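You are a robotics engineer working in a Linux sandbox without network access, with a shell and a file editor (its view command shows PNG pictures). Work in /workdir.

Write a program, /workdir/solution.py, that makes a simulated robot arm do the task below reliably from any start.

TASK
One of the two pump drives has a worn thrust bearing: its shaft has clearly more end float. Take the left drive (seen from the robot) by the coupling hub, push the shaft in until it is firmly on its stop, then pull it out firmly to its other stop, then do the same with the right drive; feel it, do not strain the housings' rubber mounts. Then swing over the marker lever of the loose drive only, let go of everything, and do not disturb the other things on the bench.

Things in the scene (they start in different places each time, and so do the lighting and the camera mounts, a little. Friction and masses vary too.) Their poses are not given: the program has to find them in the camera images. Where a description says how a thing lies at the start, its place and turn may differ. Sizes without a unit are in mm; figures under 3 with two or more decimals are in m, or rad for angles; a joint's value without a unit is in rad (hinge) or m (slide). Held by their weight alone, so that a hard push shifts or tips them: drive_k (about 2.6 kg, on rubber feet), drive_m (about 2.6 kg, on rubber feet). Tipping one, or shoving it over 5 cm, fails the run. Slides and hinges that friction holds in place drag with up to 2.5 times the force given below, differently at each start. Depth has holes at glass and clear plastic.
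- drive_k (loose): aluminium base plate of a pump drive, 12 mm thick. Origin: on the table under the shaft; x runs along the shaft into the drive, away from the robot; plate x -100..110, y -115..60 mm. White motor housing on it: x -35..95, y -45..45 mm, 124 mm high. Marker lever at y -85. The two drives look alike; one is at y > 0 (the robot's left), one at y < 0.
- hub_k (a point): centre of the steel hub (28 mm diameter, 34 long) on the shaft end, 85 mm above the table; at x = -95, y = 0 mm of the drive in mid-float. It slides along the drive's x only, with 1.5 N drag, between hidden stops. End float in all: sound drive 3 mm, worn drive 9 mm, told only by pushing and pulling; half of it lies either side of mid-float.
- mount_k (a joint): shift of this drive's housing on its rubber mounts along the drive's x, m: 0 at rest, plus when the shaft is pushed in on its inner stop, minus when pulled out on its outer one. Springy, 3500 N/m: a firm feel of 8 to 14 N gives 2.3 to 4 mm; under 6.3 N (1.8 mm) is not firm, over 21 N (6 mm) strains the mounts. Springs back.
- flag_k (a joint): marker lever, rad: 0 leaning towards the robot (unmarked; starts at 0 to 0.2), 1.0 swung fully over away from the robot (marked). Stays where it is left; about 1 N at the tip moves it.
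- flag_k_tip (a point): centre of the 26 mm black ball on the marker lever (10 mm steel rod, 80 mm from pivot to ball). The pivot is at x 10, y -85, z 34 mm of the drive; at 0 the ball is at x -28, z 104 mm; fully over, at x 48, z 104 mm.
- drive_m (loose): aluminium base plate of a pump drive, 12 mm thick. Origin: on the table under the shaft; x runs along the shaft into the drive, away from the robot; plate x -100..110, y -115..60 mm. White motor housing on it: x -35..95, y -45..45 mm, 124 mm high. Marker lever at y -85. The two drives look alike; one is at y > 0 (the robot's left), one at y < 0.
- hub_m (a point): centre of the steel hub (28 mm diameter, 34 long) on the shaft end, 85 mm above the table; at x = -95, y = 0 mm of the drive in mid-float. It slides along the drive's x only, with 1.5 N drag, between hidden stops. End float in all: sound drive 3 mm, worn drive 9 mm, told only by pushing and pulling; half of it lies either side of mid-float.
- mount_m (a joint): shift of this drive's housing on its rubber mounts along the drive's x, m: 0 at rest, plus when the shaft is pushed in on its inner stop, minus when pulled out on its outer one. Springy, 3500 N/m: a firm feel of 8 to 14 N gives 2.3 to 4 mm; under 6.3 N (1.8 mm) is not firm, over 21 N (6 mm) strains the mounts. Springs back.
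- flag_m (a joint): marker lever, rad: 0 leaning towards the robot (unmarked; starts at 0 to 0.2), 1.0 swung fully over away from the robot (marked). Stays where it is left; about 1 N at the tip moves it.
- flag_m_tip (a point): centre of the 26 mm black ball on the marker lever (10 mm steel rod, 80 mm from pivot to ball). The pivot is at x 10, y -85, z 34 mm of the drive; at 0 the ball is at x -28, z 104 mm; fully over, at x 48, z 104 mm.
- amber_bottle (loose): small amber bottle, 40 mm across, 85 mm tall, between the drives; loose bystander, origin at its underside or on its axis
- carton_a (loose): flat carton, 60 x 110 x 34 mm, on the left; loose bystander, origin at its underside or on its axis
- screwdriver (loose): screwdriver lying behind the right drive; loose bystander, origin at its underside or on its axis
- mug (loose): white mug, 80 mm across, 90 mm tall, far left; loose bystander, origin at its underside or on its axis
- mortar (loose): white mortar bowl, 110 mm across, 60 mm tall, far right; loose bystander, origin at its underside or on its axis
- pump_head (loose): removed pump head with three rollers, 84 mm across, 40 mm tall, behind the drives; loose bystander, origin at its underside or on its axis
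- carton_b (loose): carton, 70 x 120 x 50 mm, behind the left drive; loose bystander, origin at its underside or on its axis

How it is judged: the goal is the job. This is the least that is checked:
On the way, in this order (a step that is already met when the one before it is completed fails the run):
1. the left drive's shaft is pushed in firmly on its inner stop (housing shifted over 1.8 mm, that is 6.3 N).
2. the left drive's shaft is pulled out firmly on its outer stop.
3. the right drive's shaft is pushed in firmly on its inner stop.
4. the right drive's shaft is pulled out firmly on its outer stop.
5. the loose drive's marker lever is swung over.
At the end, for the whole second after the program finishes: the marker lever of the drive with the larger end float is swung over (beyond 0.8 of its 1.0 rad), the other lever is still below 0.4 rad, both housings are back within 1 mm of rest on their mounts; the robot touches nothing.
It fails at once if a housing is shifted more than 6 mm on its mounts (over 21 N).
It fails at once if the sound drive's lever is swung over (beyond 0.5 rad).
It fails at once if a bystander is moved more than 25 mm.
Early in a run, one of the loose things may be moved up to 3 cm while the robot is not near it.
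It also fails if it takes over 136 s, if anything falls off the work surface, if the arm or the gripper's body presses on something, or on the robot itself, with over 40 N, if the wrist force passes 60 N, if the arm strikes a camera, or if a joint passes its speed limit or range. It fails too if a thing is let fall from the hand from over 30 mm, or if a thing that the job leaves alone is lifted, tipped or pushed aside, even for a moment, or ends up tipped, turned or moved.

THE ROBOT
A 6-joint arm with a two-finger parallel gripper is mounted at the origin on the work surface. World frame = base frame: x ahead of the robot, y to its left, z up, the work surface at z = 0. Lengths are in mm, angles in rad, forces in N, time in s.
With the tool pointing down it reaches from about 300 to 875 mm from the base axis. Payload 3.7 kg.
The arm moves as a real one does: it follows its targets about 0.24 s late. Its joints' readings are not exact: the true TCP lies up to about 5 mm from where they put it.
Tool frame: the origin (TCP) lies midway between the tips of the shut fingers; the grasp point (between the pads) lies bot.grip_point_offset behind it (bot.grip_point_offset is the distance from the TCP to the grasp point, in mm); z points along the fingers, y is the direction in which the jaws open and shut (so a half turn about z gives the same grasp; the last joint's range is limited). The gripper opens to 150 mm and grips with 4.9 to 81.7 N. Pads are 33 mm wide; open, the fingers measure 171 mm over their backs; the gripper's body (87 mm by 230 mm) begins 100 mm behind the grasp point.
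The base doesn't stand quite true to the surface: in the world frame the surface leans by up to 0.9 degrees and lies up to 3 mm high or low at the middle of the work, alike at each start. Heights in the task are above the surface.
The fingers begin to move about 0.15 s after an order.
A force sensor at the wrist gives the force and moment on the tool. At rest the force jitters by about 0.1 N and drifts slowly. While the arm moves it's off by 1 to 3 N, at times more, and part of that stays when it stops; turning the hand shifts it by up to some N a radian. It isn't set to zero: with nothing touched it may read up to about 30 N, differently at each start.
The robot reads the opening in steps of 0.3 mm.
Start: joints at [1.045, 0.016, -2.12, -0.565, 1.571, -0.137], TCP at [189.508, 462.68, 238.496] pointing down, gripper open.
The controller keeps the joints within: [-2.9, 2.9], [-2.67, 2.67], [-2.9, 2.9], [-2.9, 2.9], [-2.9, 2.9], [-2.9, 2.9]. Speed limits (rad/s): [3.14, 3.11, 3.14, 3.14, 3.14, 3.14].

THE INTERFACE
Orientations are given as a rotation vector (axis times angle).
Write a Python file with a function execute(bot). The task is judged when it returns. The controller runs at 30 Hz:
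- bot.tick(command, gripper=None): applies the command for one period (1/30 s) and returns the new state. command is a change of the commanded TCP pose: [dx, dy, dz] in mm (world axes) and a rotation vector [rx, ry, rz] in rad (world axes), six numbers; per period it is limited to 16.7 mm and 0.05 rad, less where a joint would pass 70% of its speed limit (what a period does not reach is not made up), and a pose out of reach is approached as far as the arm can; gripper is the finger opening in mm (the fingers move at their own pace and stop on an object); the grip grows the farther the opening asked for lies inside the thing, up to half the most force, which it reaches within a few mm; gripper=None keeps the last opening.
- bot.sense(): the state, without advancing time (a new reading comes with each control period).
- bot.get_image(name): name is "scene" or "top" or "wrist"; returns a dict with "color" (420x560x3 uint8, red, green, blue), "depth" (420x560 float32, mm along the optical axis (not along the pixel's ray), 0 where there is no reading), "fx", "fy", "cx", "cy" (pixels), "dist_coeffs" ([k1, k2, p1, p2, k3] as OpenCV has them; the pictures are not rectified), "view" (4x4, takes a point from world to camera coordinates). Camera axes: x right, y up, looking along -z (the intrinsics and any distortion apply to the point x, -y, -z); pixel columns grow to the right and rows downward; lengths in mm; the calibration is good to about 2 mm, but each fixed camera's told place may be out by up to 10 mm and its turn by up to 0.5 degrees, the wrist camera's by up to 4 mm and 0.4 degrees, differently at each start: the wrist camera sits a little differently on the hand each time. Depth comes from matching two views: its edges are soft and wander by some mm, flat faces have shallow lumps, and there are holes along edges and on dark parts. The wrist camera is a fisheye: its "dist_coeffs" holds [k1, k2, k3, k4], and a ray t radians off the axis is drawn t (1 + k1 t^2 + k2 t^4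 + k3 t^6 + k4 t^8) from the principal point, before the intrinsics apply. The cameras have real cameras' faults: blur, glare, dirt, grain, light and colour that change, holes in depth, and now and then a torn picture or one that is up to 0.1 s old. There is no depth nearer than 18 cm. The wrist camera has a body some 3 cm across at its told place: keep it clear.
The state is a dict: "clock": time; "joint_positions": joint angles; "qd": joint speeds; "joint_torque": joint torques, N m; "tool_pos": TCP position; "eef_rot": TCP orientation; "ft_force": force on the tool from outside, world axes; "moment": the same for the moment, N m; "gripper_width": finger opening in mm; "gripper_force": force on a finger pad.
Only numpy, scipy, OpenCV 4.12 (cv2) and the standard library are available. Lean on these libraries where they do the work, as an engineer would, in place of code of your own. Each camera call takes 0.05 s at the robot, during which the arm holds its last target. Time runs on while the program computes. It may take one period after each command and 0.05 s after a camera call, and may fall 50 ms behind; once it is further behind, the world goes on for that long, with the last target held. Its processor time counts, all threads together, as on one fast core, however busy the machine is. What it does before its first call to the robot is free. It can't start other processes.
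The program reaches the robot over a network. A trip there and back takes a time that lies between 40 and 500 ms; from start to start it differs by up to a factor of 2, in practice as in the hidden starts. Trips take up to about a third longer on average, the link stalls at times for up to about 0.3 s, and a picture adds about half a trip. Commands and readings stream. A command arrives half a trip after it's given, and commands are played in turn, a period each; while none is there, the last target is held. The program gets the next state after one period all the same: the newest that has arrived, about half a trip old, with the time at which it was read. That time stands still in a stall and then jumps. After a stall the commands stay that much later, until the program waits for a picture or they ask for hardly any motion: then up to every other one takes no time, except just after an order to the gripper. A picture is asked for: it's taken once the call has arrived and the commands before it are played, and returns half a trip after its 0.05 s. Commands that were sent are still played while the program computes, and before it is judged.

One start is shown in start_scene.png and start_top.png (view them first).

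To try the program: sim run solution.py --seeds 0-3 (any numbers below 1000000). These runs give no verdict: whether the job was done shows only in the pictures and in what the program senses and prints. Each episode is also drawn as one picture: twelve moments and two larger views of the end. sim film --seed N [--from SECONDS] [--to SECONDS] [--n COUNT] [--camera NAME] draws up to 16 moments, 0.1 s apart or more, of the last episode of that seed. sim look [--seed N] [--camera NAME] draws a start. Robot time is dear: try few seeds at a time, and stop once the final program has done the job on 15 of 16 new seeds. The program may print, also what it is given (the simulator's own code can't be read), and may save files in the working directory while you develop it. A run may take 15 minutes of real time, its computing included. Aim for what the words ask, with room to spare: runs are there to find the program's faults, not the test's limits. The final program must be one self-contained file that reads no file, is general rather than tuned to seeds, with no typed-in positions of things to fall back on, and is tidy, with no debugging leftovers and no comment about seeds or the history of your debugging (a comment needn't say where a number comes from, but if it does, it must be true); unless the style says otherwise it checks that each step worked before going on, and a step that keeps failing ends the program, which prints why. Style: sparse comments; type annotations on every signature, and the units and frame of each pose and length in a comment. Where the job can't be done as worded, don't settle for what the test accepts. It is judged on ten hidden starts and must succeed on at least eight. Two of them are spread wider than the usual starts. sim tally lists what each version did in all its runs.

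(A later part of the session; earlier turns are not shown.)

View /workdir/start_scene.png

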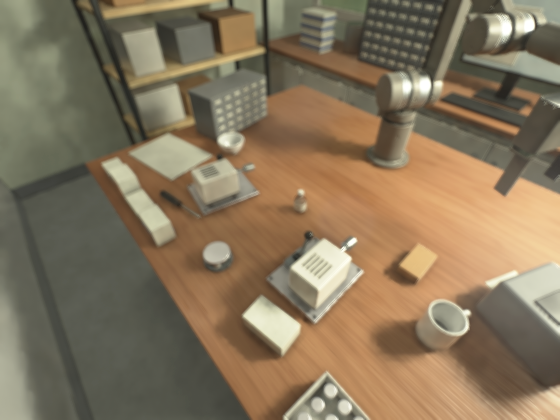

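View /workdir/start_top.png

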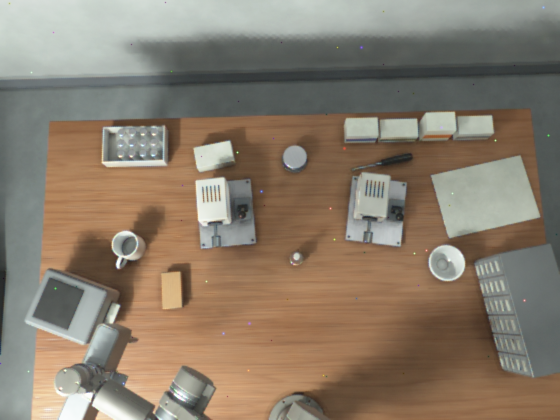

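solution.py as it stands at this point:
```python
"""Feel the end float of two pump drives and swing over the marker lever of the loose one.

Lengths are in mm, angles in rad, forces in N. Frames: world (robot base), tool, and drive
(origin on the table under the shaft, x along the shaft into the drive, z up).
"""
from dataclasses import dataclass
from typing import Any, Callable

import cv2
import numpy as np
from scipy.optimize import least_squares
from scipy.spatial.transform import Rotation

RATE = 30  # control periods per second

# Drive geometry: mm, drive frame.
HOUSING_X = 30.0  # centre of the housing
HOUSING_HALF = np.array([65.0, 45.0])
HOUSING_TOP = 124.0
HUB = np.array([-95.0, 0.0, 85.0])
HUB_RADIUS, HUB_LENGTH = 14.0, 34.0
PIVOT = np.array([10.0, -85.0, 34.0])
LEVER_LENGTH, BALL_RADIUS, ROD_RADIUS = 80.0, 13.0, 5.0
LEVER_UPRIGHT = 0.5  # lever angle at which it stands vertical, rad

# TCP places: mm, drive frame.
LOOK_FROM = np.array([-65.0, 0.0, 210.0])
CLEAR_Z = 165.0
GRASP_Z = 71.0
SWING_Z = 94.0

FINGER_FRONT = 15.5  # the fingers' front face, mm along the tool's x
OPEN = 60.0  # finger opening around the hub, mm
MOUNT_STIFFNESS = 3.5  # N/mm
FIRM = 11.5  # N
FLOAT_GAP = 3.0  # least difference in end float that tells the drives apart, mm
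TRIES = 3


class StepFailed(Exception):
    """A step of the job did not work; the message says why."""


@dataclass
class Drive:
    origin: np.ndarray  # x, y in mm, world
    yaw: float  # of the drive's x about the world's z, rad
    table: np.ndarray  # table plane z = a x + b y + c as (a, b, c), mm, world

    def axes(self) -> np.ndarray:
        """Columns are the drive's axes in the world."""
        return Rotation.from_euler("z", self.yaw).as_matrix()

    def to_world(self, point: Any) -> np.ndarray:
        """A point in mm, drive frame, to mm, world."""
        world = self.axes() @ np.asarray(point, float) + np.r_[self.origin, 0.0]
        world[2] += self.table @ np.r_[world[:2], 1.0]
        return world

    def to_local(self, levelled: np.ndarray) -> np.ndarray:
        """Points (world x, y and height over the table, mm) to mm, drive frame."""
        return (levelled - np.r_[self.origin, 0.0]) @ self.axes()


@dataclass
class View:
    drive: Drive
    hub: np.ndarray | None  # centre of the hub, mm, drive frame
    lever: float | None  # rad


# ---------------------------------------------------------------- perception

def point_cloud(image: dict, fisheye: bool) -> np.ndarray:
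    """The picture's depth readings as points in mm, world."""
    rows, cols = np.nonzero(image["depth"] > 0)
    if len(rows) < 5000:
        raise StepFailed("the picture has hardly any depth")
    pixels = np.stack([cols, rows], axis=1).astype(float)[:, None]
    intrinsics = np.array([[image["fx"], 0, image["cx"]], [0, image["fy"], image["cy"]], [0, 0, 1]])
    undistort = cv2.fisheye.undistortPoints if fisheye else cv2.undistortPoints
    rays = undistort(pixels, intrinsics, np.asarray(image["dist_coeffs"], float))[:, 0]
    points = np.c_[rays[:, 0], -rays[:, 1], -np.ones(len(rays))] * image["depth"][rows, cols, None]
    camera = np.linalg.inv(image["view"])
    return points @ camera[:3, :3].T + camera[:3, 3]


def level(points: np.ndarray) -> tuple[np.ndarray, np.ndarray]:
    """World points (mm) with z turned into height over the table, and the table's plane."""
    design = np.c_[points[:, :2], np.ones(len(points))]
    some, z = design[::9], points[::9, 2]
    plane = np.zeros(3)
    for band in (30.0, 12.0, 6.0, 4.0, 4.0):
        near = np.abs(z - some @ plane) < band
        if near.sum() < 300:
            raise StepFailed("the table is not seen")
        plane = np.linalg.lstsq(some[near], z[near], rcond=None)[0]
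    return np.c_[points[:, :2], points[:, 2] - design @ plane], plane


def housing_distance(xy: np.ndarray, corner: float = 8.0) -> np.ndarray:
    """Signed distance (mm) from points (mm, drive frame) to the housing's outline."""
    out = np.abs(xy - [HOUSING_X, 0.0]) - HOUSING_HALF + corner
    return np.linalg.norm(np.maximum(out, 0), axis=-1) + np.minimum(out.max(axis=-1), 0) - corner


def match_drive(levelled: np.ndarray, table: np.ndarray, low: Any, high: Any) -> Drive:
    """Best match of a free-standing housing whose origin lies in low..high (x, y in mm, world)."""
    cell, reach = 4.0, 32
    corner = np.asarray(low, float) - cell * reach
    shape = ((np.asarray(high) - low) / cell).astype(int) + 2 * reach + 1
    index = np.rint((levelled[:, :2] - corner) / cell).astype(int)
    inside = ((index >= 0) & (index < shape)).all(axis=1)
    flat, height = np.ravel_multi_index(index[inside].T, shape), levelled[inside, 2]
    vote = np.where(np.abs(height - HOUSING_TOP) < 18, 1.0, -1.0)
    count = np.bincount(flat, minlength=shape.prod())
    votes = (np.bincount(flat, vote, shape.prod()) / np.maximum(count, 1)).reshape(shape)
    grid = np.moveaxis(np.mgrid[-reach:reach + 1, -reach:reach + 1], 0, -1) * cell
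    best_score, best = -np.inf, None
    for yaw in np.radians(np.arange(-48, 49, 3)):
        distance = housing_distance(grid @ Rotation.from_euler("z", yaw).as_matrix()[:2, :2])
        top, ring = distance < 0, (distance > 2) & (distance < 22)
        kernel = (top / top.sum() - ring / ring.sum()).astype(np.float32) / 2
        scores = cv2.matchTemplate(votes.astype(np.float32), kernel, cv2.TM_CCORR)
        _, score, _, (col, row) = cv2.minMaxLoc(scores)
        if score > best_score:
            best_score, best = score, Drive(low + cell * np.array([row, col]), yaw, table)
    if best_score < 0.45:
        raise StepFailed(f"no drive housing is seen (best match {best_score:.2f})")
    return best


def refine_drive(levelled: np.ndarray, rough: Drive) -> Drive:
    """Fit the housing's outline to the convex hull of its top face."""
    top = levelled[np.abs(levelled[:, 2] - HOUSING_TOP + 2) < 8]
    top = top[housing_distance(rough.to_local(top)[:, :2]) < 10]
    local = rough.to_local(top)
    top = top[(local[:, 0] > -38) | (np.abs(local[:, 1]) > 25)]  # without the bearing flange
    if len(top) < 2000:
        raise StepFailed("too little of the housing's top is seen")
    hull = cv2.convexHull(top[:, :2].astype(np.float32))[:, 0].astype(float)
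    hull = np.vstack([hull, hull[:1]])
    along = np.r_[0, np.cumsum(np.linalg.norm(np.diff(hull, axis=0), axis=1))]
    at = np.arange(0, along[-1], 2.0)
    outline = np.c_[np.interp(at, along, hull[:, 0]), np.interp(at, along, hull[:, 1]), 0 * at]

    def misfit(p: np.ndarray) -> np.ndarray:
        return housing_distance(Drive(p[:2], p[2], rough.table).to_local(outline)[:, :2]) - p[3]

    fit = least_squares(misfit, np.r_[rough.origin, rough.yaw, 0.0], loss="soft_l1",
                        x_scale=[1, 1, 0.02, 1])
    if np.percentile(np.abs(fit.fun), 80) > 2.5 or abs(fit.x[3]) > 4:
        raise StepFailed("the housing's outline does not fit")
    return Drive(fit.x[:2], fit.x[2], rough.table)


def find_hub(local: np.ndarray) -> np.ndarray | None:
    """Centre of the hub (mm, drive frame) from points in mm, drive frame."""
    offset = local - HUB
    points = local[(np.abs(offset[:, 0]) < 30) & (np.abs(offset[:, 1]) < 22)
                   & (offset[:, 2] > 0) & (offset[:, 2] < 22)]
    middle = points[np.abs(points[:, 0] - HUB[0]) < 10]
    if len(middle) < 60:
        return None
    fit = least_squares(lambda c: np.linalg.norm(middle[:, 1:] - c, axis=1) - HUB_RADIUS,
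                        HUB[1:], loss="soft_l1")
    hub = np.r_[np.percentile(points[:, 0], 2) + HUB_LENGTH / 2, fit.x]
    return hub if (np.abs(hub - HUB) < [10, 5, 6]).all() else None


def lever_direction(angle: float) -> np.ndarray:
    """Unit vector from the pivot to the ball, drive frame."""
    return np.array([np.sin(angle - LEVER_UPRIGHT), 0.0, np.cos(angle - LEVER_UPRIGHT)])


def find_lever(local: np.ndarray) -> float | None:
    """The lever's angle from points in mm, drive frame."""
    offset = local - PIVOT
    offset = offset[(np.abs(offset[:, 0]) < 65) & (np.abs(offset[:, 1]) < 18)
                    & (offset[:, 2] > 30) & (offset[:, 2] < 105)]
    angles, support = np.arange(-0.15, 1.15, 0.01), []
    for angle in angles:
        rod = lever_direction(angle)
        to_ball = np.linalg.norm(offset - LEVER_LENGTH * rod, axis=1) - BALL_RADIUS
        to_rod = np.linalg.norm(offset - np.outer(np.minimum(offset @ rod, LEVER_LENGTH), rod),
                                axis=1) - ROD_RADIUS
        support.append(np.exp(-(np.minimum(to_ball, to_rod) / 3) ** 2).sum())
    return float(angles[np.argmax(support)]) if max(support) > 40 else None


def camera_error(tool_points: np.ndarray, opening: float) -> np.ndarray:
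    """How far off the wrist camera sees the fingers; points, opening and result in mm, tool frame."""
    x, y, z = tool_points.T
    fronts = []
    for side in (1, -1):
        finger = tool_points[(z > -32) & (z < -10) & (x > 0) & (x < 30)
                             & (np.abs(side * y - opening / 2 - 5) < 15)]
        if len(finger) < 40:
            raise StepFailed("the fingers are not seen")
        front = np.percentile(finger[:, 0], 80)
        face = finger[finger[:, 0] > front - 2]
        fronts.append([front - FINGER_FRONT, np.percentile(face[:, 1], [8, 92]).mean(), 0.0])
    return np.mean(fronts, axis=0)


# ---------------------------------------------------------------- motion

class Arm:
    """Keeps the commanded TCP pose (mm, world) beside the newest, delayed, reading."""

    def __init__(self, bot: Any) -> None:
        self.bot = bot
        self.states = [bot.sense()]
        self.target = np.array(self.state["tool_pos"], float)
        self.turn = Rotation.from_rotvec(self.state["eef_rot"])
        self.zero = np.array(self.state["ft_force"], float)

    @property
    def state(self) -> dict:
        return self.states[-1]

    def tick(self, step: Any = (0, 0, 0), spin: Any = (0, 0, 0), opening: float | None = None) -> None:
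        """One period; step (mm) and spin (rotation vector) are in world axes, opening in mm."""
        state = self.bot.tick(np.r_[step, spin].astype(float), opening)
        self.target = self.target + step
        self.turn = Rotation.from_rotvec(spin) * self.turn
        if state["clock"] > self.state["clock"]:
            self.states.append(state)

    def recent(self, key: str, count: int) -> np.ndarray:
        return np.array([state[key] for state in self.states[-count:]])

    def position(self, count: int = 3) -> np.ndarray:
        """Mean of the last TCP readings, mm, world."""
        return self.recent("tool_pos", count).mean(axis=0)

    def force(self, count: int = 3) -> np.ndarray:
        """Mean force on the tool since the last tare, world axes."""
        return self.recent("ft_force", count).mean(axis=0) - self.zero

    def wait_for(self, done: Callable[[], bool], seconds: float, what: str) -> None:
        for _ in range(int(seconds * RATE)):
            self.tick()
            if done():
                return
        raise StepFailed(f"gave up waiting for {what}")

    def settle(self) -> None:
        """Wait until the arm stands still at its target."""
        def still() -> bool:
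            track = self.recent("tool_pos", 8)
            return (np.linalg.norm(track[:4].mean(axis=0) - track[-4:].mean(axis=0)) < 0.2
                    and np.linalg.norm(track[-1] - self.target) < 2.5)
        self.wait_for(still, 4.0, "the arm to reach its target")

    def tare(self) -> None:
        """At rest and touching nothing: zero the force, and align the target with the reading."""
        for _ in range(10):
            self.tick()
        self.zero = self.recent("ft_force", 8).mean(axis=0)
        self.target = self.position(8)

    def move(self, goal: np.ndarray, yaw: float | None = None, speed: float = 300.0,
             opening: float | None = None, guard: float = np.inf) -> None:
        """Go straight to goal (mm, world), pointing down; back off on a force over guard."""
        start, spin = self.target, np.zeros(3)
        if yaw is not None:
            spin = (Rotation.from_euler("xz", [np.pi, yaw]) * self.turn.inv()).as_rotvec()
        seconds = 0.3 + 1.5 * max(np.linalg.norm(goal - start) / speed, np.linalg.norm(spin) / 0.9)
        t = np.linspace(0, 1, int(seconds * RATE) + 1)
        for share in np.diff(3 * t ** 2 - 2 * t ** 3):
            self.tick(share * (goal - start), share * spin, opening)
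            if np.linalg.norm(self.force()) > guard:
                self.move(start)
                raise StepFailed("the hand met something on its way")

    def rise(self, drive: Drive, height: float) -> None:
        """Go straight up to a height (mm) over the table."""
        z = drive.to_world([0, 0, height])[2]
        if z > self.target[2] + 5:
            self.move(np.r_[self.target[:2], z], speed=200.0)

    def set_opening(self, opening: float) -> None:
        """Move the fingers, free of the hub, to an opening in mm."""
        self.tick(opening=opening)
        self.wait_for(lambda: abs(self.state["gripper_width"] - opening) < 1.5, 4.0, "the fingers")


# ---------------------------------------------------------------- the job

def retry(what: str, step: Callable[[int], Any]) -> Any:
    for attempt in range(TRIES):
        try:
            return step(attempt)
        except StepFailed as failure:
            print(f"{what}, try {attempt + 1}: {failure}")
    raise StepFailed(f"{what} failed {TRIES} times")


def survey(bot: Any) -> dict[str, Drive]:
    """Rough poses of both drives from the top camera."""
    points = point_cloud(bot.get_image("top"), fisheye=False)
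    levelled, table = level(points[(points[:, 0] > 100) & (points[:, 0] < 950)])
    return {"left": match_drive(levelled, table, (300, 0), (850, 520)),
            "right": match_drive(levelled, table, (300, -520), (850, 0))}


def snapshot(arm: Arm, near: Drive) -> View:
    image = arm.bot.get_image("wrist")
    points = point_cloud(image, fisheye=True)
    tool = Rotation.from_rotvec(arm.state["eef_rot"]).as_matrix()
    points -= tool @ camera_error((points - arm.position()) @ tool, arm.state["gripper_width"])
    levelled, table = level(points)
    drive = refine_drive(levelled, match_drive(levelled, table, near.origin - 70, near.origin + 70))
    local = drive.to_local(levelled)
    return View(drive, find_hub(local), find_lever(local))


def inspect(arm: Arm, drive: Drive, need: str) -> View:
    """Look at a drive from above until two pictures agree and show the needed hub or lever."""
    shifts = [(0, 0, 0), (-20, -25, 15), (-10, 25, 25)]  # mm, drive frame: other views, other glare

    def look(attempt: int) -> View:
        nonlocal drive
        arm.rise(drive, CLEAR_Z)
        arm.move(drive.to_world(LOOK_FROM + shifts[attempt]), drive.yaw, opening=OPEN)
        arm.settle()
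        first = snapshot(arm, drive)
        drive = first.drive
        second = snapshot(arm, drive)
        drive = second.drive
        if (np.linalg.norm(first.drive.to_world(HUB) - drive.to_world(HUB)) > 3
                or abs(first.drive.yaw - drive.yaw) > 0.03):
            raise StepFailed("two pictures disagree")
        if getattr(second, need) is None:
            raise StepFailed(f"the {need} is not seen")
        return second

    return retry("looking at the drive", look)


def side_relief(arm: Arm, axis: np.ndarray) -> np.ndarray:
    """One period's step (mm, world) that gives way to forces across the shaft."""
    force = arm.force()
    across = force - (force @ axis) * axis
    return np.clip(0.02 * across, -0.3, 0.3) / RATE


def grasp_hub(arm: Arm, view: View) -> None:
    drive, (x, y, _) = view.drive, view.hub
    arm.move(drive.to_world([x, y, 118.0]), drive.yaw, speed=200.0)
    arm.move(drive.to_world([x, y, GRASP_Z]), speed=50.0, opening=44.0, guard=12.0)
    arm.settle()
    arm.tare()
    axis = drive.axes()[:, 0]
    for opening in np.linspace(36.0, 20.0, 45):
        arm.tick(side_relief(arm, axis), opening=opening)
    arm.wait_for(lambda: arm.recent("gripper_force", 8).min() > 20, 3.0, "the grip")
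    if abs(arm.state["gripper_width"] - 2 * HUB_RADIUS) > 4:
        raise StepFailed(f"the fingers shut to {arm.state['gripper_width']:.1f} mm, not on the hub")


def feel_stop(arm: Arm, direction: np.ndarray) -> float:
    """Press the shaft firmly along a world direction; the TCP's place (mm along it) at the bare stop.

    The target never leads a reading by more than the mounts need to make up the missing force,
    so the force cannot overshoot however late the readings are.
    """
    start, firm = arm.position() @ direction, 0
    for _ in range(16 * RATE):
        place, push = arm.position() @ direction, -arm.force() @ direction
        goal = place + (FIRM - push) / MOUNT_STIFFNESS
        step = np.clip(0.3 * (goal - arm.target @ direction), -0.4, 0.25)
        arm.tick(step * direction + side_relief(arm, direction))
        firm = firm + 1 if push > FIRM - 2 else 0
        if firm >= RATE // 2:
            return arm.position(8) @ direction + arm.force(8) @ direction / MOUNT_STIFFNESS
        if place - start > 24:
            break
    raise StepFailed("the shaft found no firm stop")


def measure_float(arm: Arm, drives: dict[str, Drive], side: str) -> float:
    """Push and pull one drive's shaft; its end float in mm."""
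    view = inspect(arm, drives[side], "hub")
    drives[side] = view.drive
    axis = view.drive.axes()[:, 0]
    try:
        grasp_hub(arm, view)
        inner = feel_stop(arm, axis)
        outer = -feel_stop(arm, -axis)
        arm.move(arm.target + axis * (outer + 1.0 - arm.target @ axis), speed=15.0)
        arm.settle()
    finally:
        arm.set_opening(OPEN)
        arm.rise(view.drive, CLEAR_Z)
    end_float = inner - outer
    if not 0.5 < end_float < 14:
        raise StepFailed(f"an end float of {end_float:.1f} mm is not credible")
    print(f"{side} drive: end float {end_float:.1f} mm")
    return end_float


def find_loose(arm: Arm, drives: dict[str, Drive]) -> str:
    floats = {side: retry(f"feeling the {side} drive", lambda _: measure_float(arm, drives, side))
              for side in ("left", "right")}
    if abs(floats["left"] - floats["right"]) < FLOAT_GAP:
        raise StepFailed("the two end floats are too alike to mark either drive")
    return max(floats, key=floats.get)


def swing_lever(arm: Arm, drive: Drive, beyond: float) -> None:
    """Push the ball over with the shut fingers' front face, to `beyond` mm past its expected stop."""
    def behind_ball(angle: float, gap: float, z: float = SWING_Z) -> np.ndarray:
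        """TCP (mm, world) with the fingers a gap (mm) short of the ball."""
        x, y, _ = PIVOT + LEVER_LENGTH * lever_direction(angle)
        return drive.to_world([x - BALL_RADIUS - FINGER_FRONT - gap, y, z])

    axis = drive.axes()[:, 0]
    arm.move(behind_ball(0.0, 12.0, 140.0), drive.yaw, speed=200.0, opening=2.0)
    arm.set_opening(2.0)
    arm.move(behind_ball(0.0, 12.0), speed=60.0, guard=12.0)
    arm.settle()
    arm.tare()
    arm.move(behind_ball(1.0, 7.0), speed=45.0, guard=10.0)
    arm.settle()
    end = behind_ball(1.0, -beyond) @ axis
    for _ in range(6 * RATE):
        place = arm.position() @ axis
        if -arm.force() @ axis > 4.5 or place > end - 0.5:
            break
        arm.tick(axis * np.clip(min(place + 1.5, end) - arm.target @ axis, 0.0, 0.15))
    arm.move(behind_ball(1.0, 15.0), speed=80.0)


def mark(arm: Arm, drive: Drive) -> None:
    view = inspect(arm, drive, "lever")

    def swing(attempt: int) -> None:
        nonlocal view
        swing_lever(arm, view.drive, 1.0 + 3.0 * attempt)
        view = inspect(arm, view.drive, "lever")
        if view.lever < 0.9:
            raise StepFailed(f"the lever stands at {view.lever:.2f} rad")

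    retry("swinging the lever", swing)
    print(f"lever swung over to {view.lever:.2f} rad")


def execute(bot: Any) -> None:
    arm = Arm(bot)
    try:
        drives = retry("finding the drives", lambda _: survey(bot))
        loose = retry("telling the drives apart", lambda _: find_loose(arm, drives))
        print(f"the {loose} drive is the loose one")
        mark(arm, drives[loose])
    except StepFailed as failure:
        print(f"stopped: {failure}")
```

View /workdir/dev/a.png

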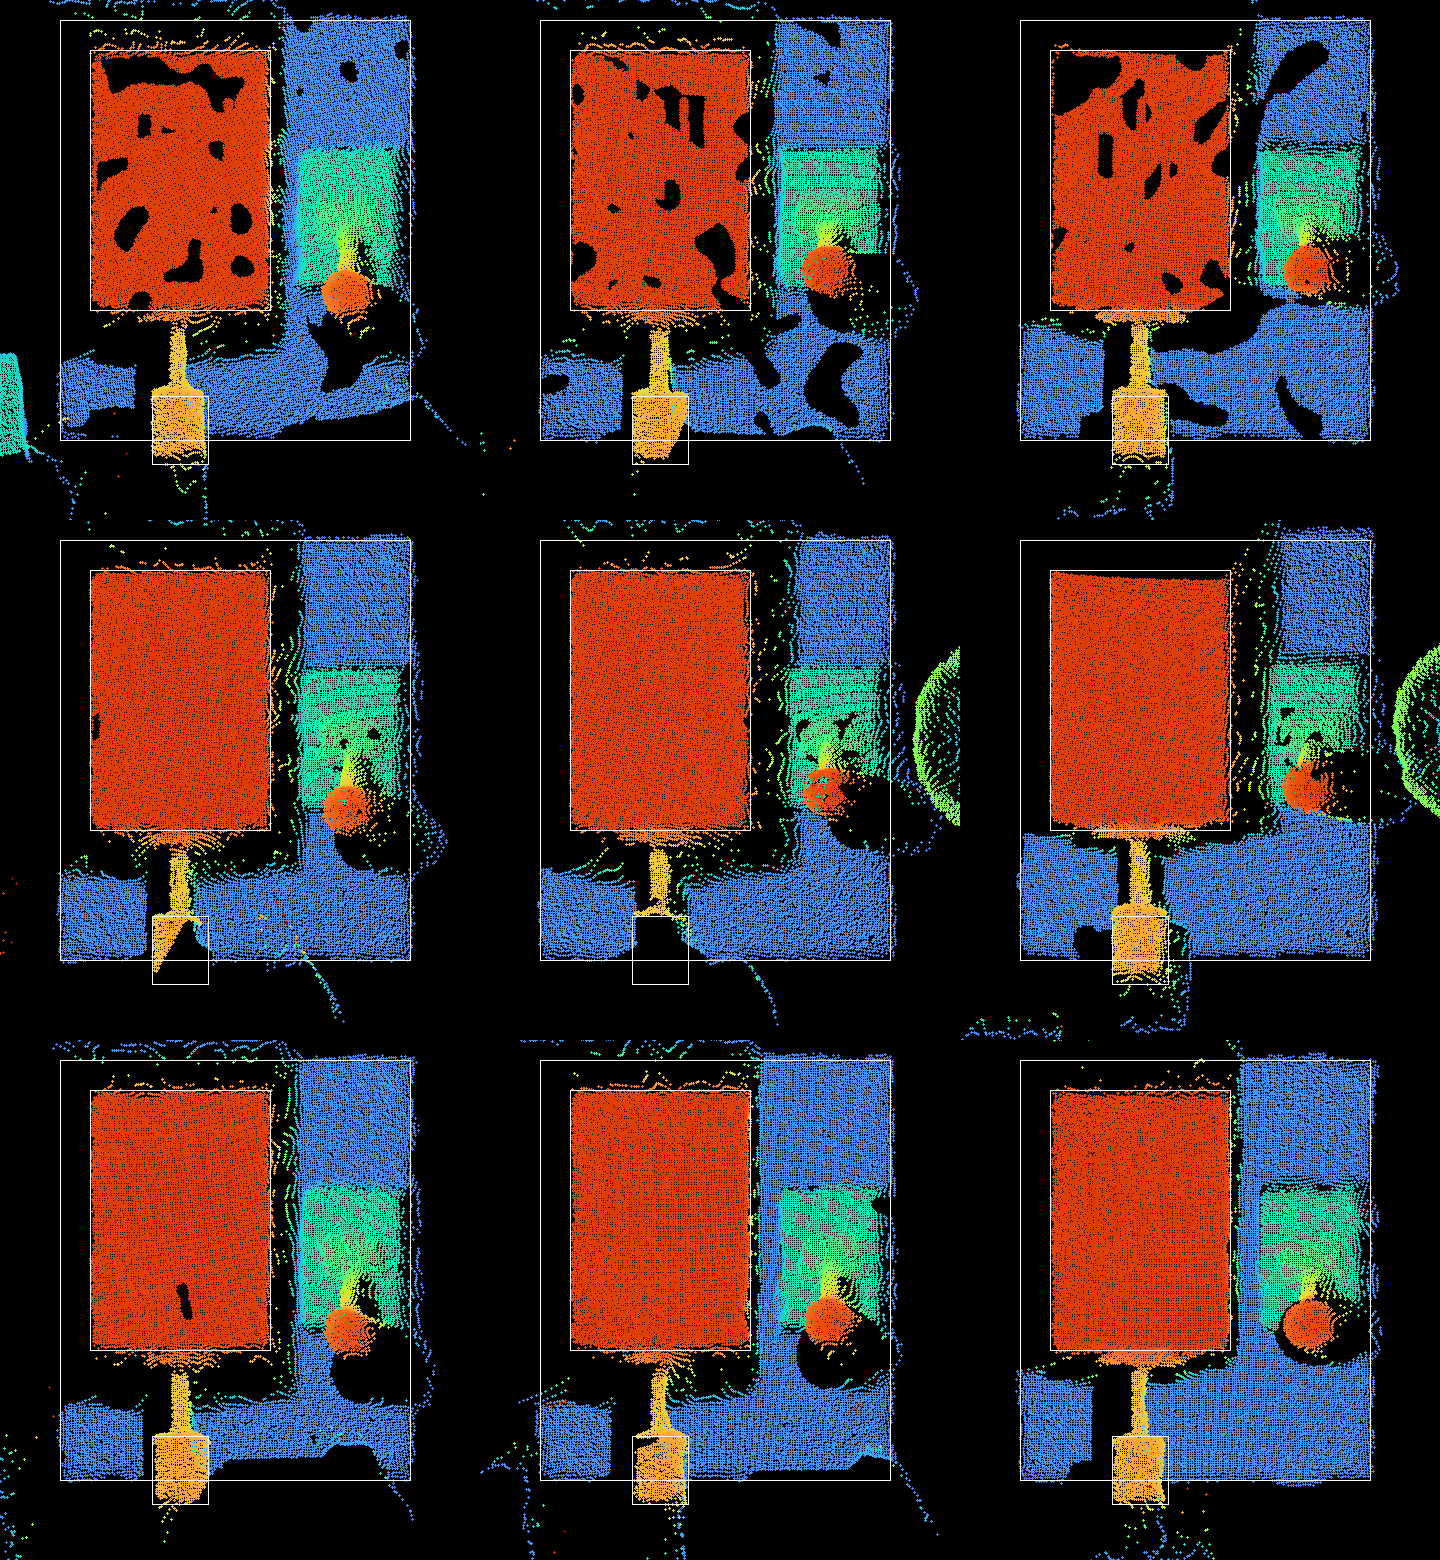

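```bash
cd /workdir; python3 - <<'E'
s=open('solution.py').read()
a=s.index('def snapshot');b=s.index('def side_relief')
s=s[:a]+'''def wrist_cloud(arm: Arm) -> np.ndarray:
    """Wrist camera points in mm, world, corrected by where the camera sees the fingers."""
    points = point_cloud(arm.bot.get_image("wrist"), fisheye=True)
    tool = Rotation.from_rotvec(arm.state["eef_rot"]).as_matrix()
    return points - tool @ camera_error((points - arm.position()) @ tool, arm.state["gripper_width"])


def inspect(arm: Arm, drive: Drive, need: str) -> View:
    """Look at a drive from above until two views agree and the needed hub or lever is seen."""
    earlier: list[Drive] = []
    arm.rise(drive, CLEAR_Z)
    for shift in LOOK_SHIFTS:
        arm.move(drive.to_world(LOOK_FROM + shift), drive.yaw, opening=WIDE)
        arm.settle()
        try:
            levelled, table = level(wrist_cloud(arm))
            drive = match_drive(levelled, table, drive.origin - 80, drive.origin + 80)
            drive = refine_drive(levelled, drive)
        except StepFailed as failure:
            print(f"looking again: {failure}")
            continue
        local = drive.to_local(levelled)
        view = View(drive, find_hub(local), find_lever(local))
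        if getattr(view, need) is not None and any(drive.agrees(other) for other in earlier):
            return view
        earlier.append(drive)
    raise StepFailed(f"no two views agree and show the {need}")


'''+s[b:]
s=s.replace('''LOOK_FROM = np.array([-65.0, 0.0, 210.0])
''','''LOOK_FROM = np.array([-55.0, 0.0, 220.0])
LOOK_SHIFTS = [(0, 0, 15), (-10, 0, -10), (-20, 20, 15), (0, -20, 0), (-25, -5, 35)]
''')
s=s.replace('''OPEN = 60.0  # finger opening around the hub, mm
''','''OPEN = 60.0  # finger opening around the hub, mm
WIDE = 150.0  # finger opening that leaves the wrist camera a clear view, mm
''')
s=s.replace('''        return (levelled - np.r_[self.origin, 0.0]) @ self.axes()
''','''        return (levelled - np.r_[self.origin, 0.0]) @ self.axes()

    def agrees(self, other: "Drive") -> bool:
        return np.linalg.norm(self.origin - other.origin) < 4 and abs(self.yaw - other.yaw) < 0.035
''')
a=s.index('def find_hub');b=s.index('def lever_direction')
s=s[:a]+'''def find_hub(local: np.ndarray) -> np.ndarray | None:
    """Mid-float centre of the hub (mm, drive frame) from points in mm, drive frame."""
    x, y, z = (local - HUB).T
    section = local[(np.abs(x) < 12) & (np.abs(y) < 22) & (z > 0) & (z < 22), 1:]
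    if len(section) < 80 or np.ptp(section[:, 0]) < 16:
        return None
    fit = least_squares(lambda centre: np.linalg.norm(section - centre, axis=1) - HUB_RADIUS,
                        HUB[1:], loss="soft_l1")
    return np.r_[HUB[0], fit.x] if (np.abs(fit.x - HUB[1:]) < 5).all() else None


'''+s[b:]
s=s.replace("drive.yaw, speed=200.0)\n    arm.move(drive.to_world([x, y, GRASP_Z]), speed=50.0, opening=44.0, guard=12.0)","drive.yaw, speed=150.0, opening=OPEN)\n    arm.move(drive.to_world([x, y, GRASP_Z]), speed=50.0, opening=44.0, guard=12.0)")
open('solution.py','w').write(s)
E
cat > dev/mk.sh <<'E'
cat solution.py > dev/logged.py
cat >> dev/logged.py <<'P'

import pickle as _pk, sys as _sys
_exec=execute
class _B:
    def __init__(s,b): s.b=b;s.log=[];s.ims=[];s.grip_point_offset=b.grip_point_offset
    def sense(s): return s.b.sense()
    def tick(s,c,g=None):
        st=s.b.tick(c,g);f=_sys._getframe(2)
        while f.f_code.co_name in('wait_for',):f=f.f_back
        s.log.append((np.array(c),g,st,f.f_code.co_name));return st
    def get_image(s,n):
        im=s.b.get_image(n);s.ims.append((n,len(s.log),im));return im
_insp=inspect;_views=[]
def inspect(arm,drive,need):
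    v=_insp(arm,drive,need);_views.append((len(arm.bot.log),v.drive.origin,v.drive.yaw,v.hub,v.lever))
    print('  view t=%.1f'%arm.state['clock'],v.drive.origin.round(1),np.degrees(v.drive.yaw).round(1),None if v.hub is None else v.hub.round(1),None if v.lever is None else round(v.lever,2),'n',len(arm.bot.ims));return v
def execute(bot):
    b=_B(bot)
    try:_exec(b)
    finally:
        n='/workdir/dev/r%d.pkl'%int(abs(b.log[0][2]['ft_force'][0])*1e4);print(n)
        _pk.dump(dict(log=b.log,ims=b.ims,views=_views),open(n,'wb'))
P
E
cat > dev/pl.py <<'E'
import sys,pickle,numpy as np,cv2
def plot(t,ys,lo,hi,step,W=1600,H=230):
    im=np.full((H,W,3),255,'u1');X=lambda t_:((t_-t[0])/(t[-1]-t[0])*(W-1));Y=lambda y:(hi-y)/(hi-lo)*(H-1)
    for g in np.arange(np.ceil(lo/step)*step,hi,step):cv2.line(im,(0,int(Y(g))),(W,int(Y(g))),(215,)*3);cv2.putText(im,'%g'%g,(0,int(Y(g))),0,.4,0)
    for g in np.arange(np.ceil(t[0]),t[-1],2):cv2.line(im,(int(X(g)),0),(int(X(g)),H),(225,)*3);cv2.putText(im,'%g'%g,(int(X(g)),H-3),0,.4,0)
    for y,c in zip(ys,[(0,0,255),(0,160,0),(255,0,0),(0,0,0),(200,0,200)]):cv2.polylines(im,[np.c_[X(t),np.clip(Y(y),-5,H+5)].astype('i4')],0,c,1,cv2.LINE_AA)
    return im
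d=pickle.load(open(sys.argv[1],'rb'));L=d['log'];V=d['views']
g=lambda k:np.array([l[2][k] for l in L]);t=g('clock');P=g('tool_pos');F=g('ft_force');C=np.cumsum([l[0][:3] for l in L],0);nm=[l[3] for l in L]
out=[]
for k in range(len(V)-1):
    a,b=V[k][0],V[k+1][0];y=V[k][2];Rz=np.array([[np.cos(y),-np.sin(y),0],[np.sin(y),np.cos(y),0],[0,0,1]])
    ta=[i for i in range(a,b) if nm[i]=='tare']
    if not ta:continue
    i=ta[-1];f=(F[a:b]-F[i-8:i].mean(0))@Rz;p=(P[a:b]-P[i])@Rz;c=(C[a:b]-C[i])@Rz
    out.append(plot(t[a:b],[*f.T,g('gripper_force')[a:b]/4],-16,16,4))
    if 'swing_lever' in nm[a:b]:out.append(plot(t[a:b],[*p.T,c[:,0]],60,100,5))
    else:out.append(plot(t[a:b],[*p.T,c[:,0],g('gripper_width')[a:b]-28],-14,14,2))
cv2.imwrite('dev/a.png',np.vstack(out))
E
sh dev/mk.sh; sim run dev/logged.py --seeds 1
```

```text
seed 1: stopped at 136.01 s: out of time (136.01 s, 0.98 s of it while the program computed)
  peaks (forces smoothed over 0.04 s; joint_speed as a share of its limit): {'wrist_N': 15.42, 'joint_speed': 0.17}
  printed:
      view t=6.7 [581.5 169.7] 5.3 [-95.    0.7  84.9] 0.04 n 3
    feeling the left drive, try 1: the shaft found no firm stop
      view t=35.5 [581.6 169.1] 5.3 [-95.    0.7  84.8] 0.04 n 5
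    feeling the left drive, try 2: the shaft found no firm stop
      view t=64.2 [581.5 169.3] 5.3 [-95.    0.4  84.8] 0.04 n 7
    feeling the left drive, try 3: the shaft found no firm stop
    telling the drives apart, try 1: feeling the left drive failed 3 times
      view t=92.9 [581.9 169.9] 5.2 [-95.    0.1  85. ] 0.04 n 9
    feeling the left drive, try 1: the shaft found no firm stop
      view t=121.8 [581.7 169.8] 5.0 [-95.    0.1  84.6] 0.05 n 11
    /workdir/dev/r28256.pkl
seed 1 drawn, picture: /workdir/pics/film_5_1.png
1 run
```

```bash
cd /workdir; sed -i 's/^for k in range(len(V)-1):/for k in range(min(3,len(V)-1)):/' dev/pl.py; python3 dev/pl.py dev/r28256.pkl
```

View /workdir/dev/a.png

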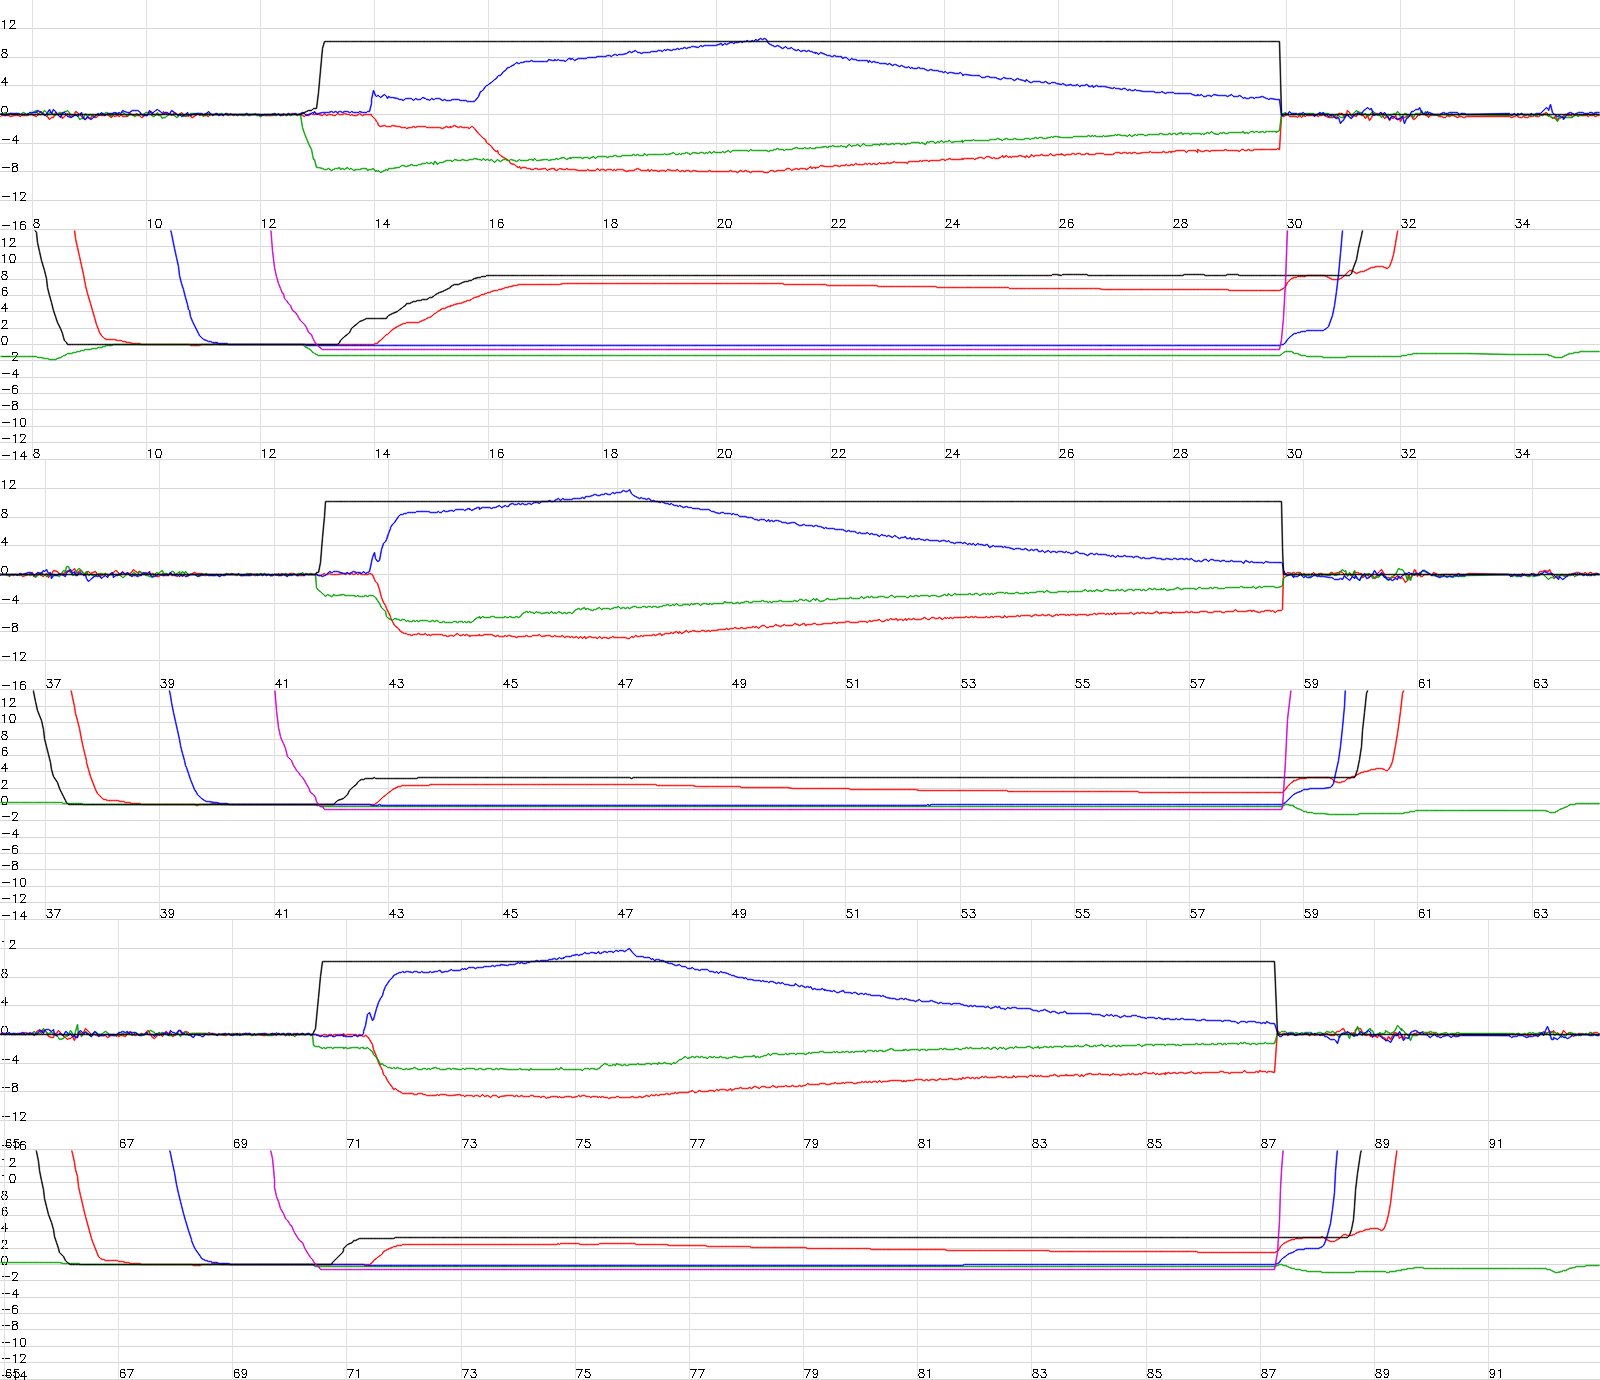

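```bash
cd /workdir; python3 - <<'E'
s=open('solution.py').read()
a=s.index('def side_relief');b=s.index('def grasp_hub')
s=s[:a]+s[b:]
s=s.replace('''FIRM = 11.5  # N
''','''HELD_STIFFNESS = np.array([2.6, 6.0, 4.0])  # of arm and held hub in series, N/mm, drive axes
RESPONSE = 28  # periods from a command until its effect is read
FIRM = 11.5  # N
''')
s=s.replace('''        self.zero = np.array(self.state["ft_force"], float)

''','''        self.zero = np.array(self.state["ft_force"], float)
        self.targets = [self.target] * RESPONSE
        self.stalled = 0  # periods since the last new reading

''')
s=s.replace('''        if state["clock"] > self.state["clock"]:
            self.states.append(state)
''','''        self.targets.append(self.target)
        self.stalled += 1
        if state["clock"] > self.state["clock"]:
            self.states.append(state)
            self.stalled = 0
''')
s=s.replace('''        self.target = self.position(8)
''','''        self.target = self.position(8)
        self.targets = [self.target] * RESPONSE

    def press(self, axes: np.ndarray, push: float, opening: float | None = None) -> np.ndarray:
        """One period towards a push along the first of the axes (world), with no force across it.

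        Motion that was commanded but is not yet felt counts against the missing force, so late
        readings do not cause an overshoot. Returns the force exerted, in those axes.
        """
        exerted = -self.force() @ axes
        unfelt = (self.target - self.targets[-RESPONSE - self.stalled:][0]) @ axes
        missing = ([push, 0.0, 0.0] - exerted) / HELD_STIFFNESS - unfelt
        self.tick(axes @ np.clip(0.2 * missing, -0.3, 0.3), opening=opening)
        return exerted
''')
a=s.index('    axis = drive.axes()[:, 0]\n    for opening in');b=s.index('    if abs(arm.state["gripper_width"] - 2')
s=s[:a]+'''    for opening in np.linspace(36.0, 20.0, 45):
        arm.press(drive.axes(), 0.0, opening)
    arm.wait_for(lambda: arm.recent("gripper_force", 8).min() > 20, 3.0, "the grip")
'''+s[b:]
a=s.index('def feel_stop');b=s.index('def measure_float')
s=s[:a]+'''def feel_stop(arm: Arm, drive: Drive, sign: int) -> float:
    """Push (+1) or pull (-1) firmly; the TCP's place at the unloaded stop, mm along the drive's x."""
    axes = drive.axes()
    start, firm = arm.position() @ axes[:, 0], 0
    for _ in range(14 * RATE):
        push = arm.press(axes, sign * FIRM)[0]
        place = arm.position() @ axes[:, 0]
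        firm = firm + 1 if sign * push > FIRM - 1.5 else 0
        if firm >= RATE // 3:
            return place - push / MOUNT_STIFFNESS
        if abs(place - start) > 24:
            break
    raise StepFailed("the shaft found no firm stop")


def let_go(arm: Arm, drive: Drive) -> None:
    """Unload the mounts, open the fingers and lift the hand clear."""
    for _ in range(6 * RATE):
        if np.linalg.norm(arm.press(drive.axes(), 0.0)) < 2.5:
            break
    arm.set_opening(OPEN)
    arm.rise(drive, CLEAR_Z)


'''+s[b:]
a=s.index('    axis = view.drive.axes()[:, 0]\n    try');b=s.index('    end_float = inner')
s=s[:a]+'''    lower_to_hub(arm, view)
    try:
        grip_hub(arm, view.drive)
        inner = feel_stop(arm, view.drive, +1)
        outer = feel_stop(arm, view.drive, -1)
    finally:
        let_go(arm, view.drive)
'''+s[b:]
s=s.replace('def grasp_hub(arm: Arm, view: View)','def lower_to_hub(arm: Arm, view: View)')
s=s.replace('''    arm.tare()
    for opening''','''    arm.tare()


def grip_hub(arm: Arm, drive: Drive) -> None:
    for opening''')
a=s.index('    arm.move(behind_ball(1.0, 7.0)');b=s.index('    arm.move(behind_ball(1.0, 15.0)')
s=s[:a]+'''    arm.move(behind_ball(1.0, 4.0), speed=45.0, guard=12.0)
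    end = behind_ball(1.0, -beyond) @ axis
    while arm.target @ axis < end and -arm.force() @ axis < 5.0:
        arm.tick(axis * 4.0 / RATE)
'''+s[b:]
s=s.replace("1.0 + 3.0 * attempt","5.0 + 3.0 * attempt")
s=s.replace('''retry("telling the drives apart", lambda _: find_loose(arm, drives))''','find_loose(arm, drives)')
open('solution.py','w').write(s)
E
sh dev/mk.sh; sim run dev/logged.py --seeds 1; python3 dev/pl.py $(ls -t dev/r*.pkl|head -1)
```

View /workdir/dev/a.png

```text
seed 1: ran (105.83 s, 0.88 s of it while the program computed)
  peaks (forces smoothed over 0.04 s; joint_speed as a share of its limit): {'wrist_N': 47.14, 'joint_speed': 0.23}
  printed:
      view t=6.5 [582.1 169.6] 5.2 [-95.   -0.1  84.7] 0.04 n 3
    left drive: end float 9.1 mm
      view t=34.6 [ 444.3 -272. ] 0.0 [-95.    0.2  84.7] 0.16 n 5
    feeling the right drive, try 1: the shaft found no firm stop
      view t=62.8 [ 428.8 -261.4] -0.7 [-95.    0.4  84.9] 0.16 n 7
    right drive: end float 2.9 mm
    the left drive is the loose one
      view t=87.1 [581.7 169.7] 4.9 [-95.   -0.6  84.8] 0.04 n 9
      view t=103.5 [581.9 169.6] 5.0 [-95.    0.2  84.9] 1.0 n 11
    lever swung over to 1.00 rad
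    /workdir/dev/r28318.pkl
seed 1 drawn, picture: /workdir/pics/film_6_1.png
1 run
```

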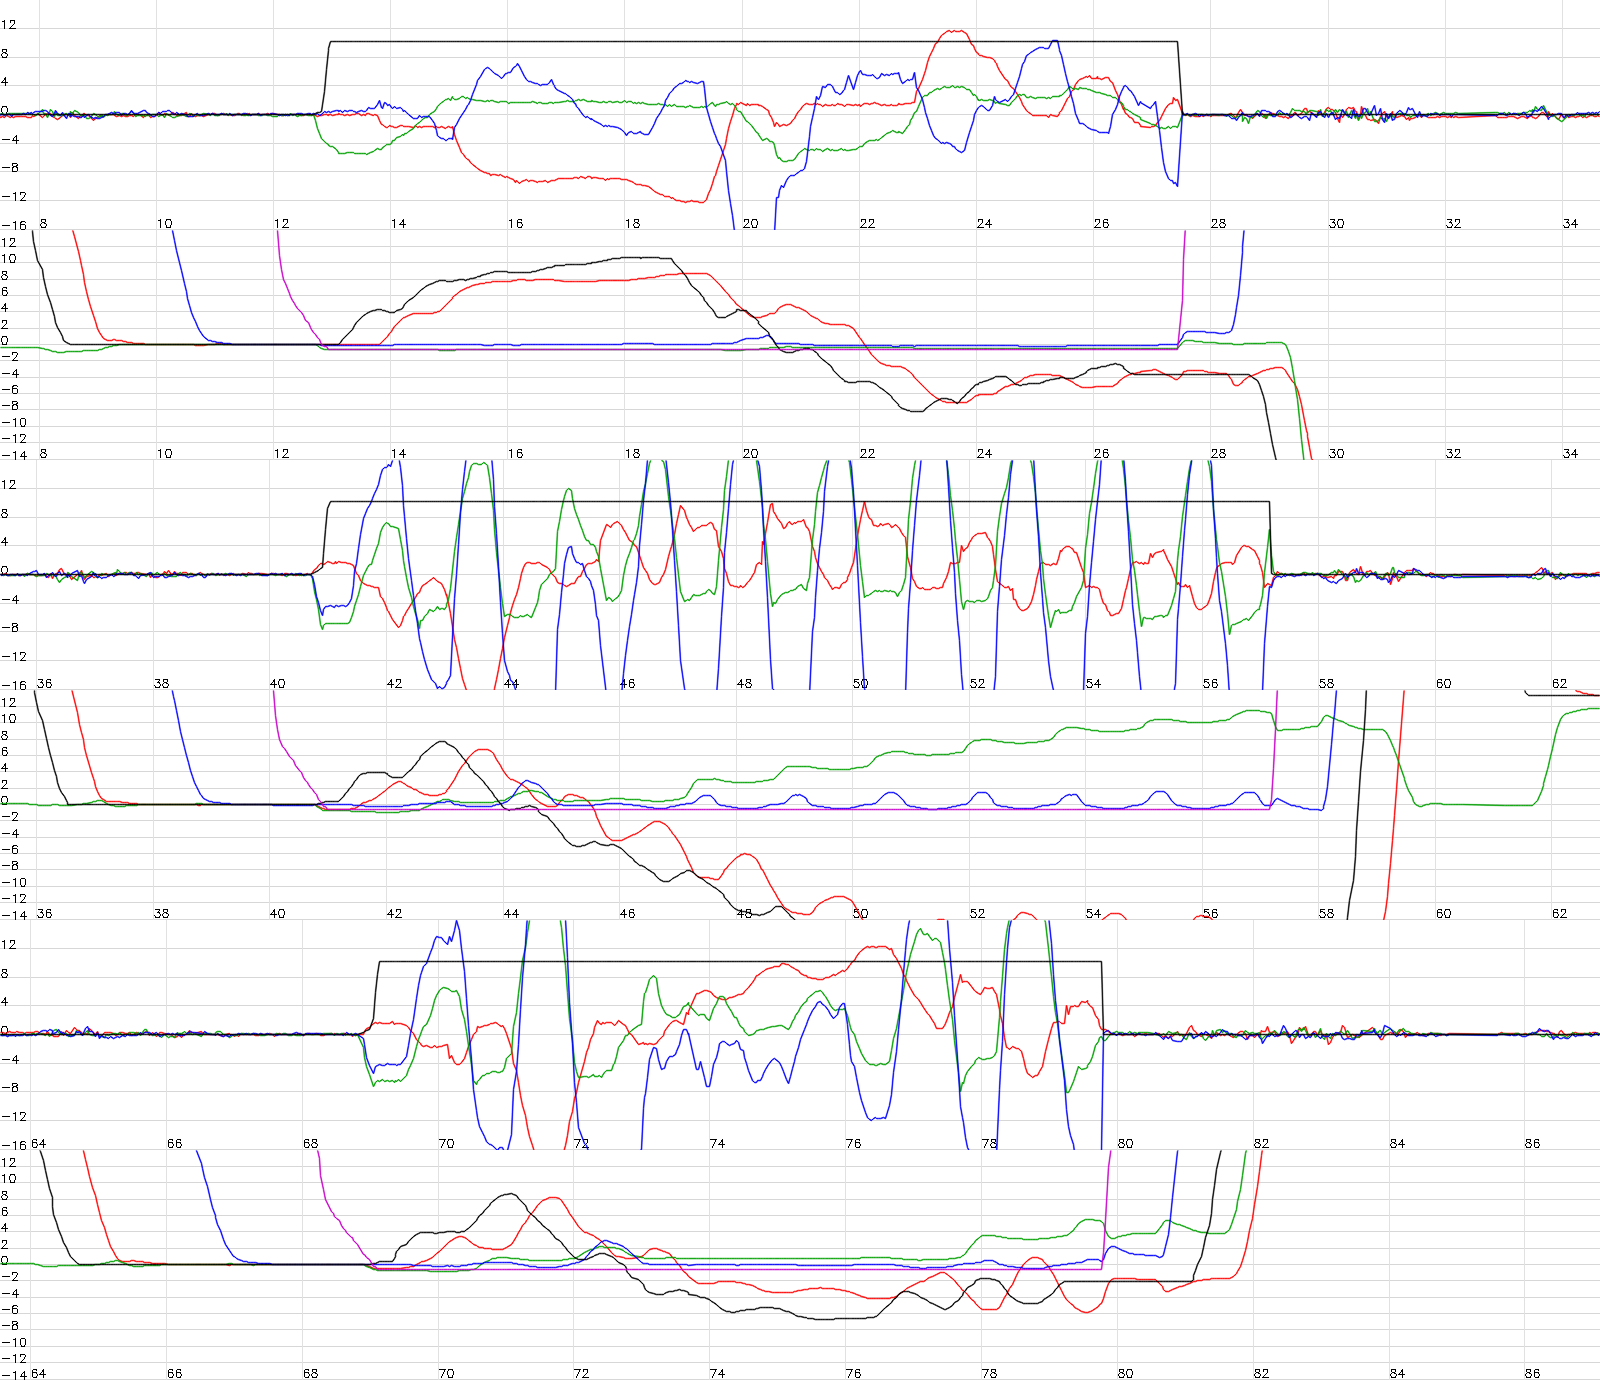

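```bash
cd /workdir; cat > dev/id.py <<'E'
import sys,pickle,numpy as np
from scipy.signal import lfilter
np.set_printoptions(precision=2,suppress=True,linewidth=150)
for fn in sys.argv[1:]:
 d=pickle.load(open(fn,'rb'));L=d['log'];V=d['views']
 g=lambda k:np.array([l[2][k] for l in L]);t=g('clock');P=g('tool_pos');F=g('ft_force');C=np.cumsum([l[0][:3] for l in L],0);nm=[l[3] for l in L];G=g('gripper_force')
 for k in range(len(V)-1):
    a,b=V[k][0],V[k+1][0];y=V[k][2];Rz=np.array([[np.cos(y),-np.sin(y),0],[np.sin(y),np.cos(y),0],[0,0,1]])
    ta=[i for i in range(a,b) if nm[i]=='tare']
    if not ta:continue
    i=ta[-1];f=-(F[a:b]-F[i-8:i].mean(0))@Rz;p=(P[a:b]-P[i])@Rz;c=(C[a:b]-C[i])@Rz;m=G[a:b]>30
    if m.sum()<50 or g('gripper_width')[a:b][m].mean()<20:continue
    tc=np.arange(b-a)/30;tc+=np.median(t[a:b]-tc);best=[]
    for D in np.arange(.2,1,.033):
      for al in(.1,.15,.2,.3,.5,1):
        cf=lfilter([al],[1,al-1],c-c[0],axis=0)+c[0];cd=np.stack([np.interp(t[a:b]-D,tc,cf[:,j]) for j in range(3)],1)
        e=(cd-p)[m];K=np.linalg.lstsq(e,f[m],rcond=None)[0];best.append((np.sqrt(((e@K-f[m])**2).mean()),D,al,K.T))
    r=min(best,key=lambda x:x[0]);print(fn,k,np.array(r[:3]),g('joint_positions')[i]);print(r[3],np.linalg.eigvalsh((r[3]+r[3].T)/2))
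E
python3 dev/id.py dev/r28318.pkl dev/r28256.pkl
```

```text
dev/r28318.pkl 0 [3.9  0.99 0.1 ] [ 0.19  0.45 -2.33 -1.21  1.57  0.1 ]
[[-0.67  1.19  3.39]
 [-0.29  6.1  -1.66]
 [ 1.67  1.36  0.93]] [-2.54  2.77  6.13]
dev/r28318.pkl 1 [4.97 0.96 0.1 ] [-0.82  0.37 -2.54 -1.35  1.57 -0.82]
[[-0.53 -1.89  2.4 ]
 [ 3.69  6.99 -3.  ]
 [ 6.07  1.05 -3.04]] [-6.33  2.63  7.13]
dev/r28318.pkl 2 [4.39 0.56 0.3 ] [-0.82  0.36 -2.6  -1.39  1.57 -0.81]
[[ 6.24 -4.3  -6.85]
 [-1.56  6.73  7.34]
 [-9.46  8.5  18.77]] [ 1.75  3.61 26.38]
dev/r28256.pkl 0 [1.54 0.53 0.1 ] [ 0.19  0.45 -2.33 -1.21  1.57  0.1 ]
[[ 8.43  2.37 -4.84]
 [ 1.26  5.71  0.57]
 [-9.35 -3.2   6.46]] [ 0.27  5.19 15.14]
dev/r28256.pkl 1 [2.05 0.56 0.15] [ 0.19  0.45 -2.33 -1.21  1.57  0.09]
[[ 10.99  13.3   -1.13]
 [  6.23  15.15   1.96]
 [-11.51 -20.24  -0.2 ]] [-4.71  3.16 27.49]
dev/r28256.pkl 2 [2.22 0.56 0.15] [ 0.19  0.45 -2.33 -1.21  1.57  0.09]
[[ 10.95  14.11  -1.81]
 [  5.14  12.51   0.37]
 [-11.7  -20.69   1.57]] [-4.58  2.5  27.1 ]
dev/r28256.pkl 3 [1.81 0.6  0.15] [ 0.19  0.45 -2.33 -1.21  1.57  0.1 ]
[[  9.29   6.7   -2.98]
 [  3.86   8.7    0.61]
 [ -9.34 -10.4    3.22]] [-0.92  3.77 18.35]
```

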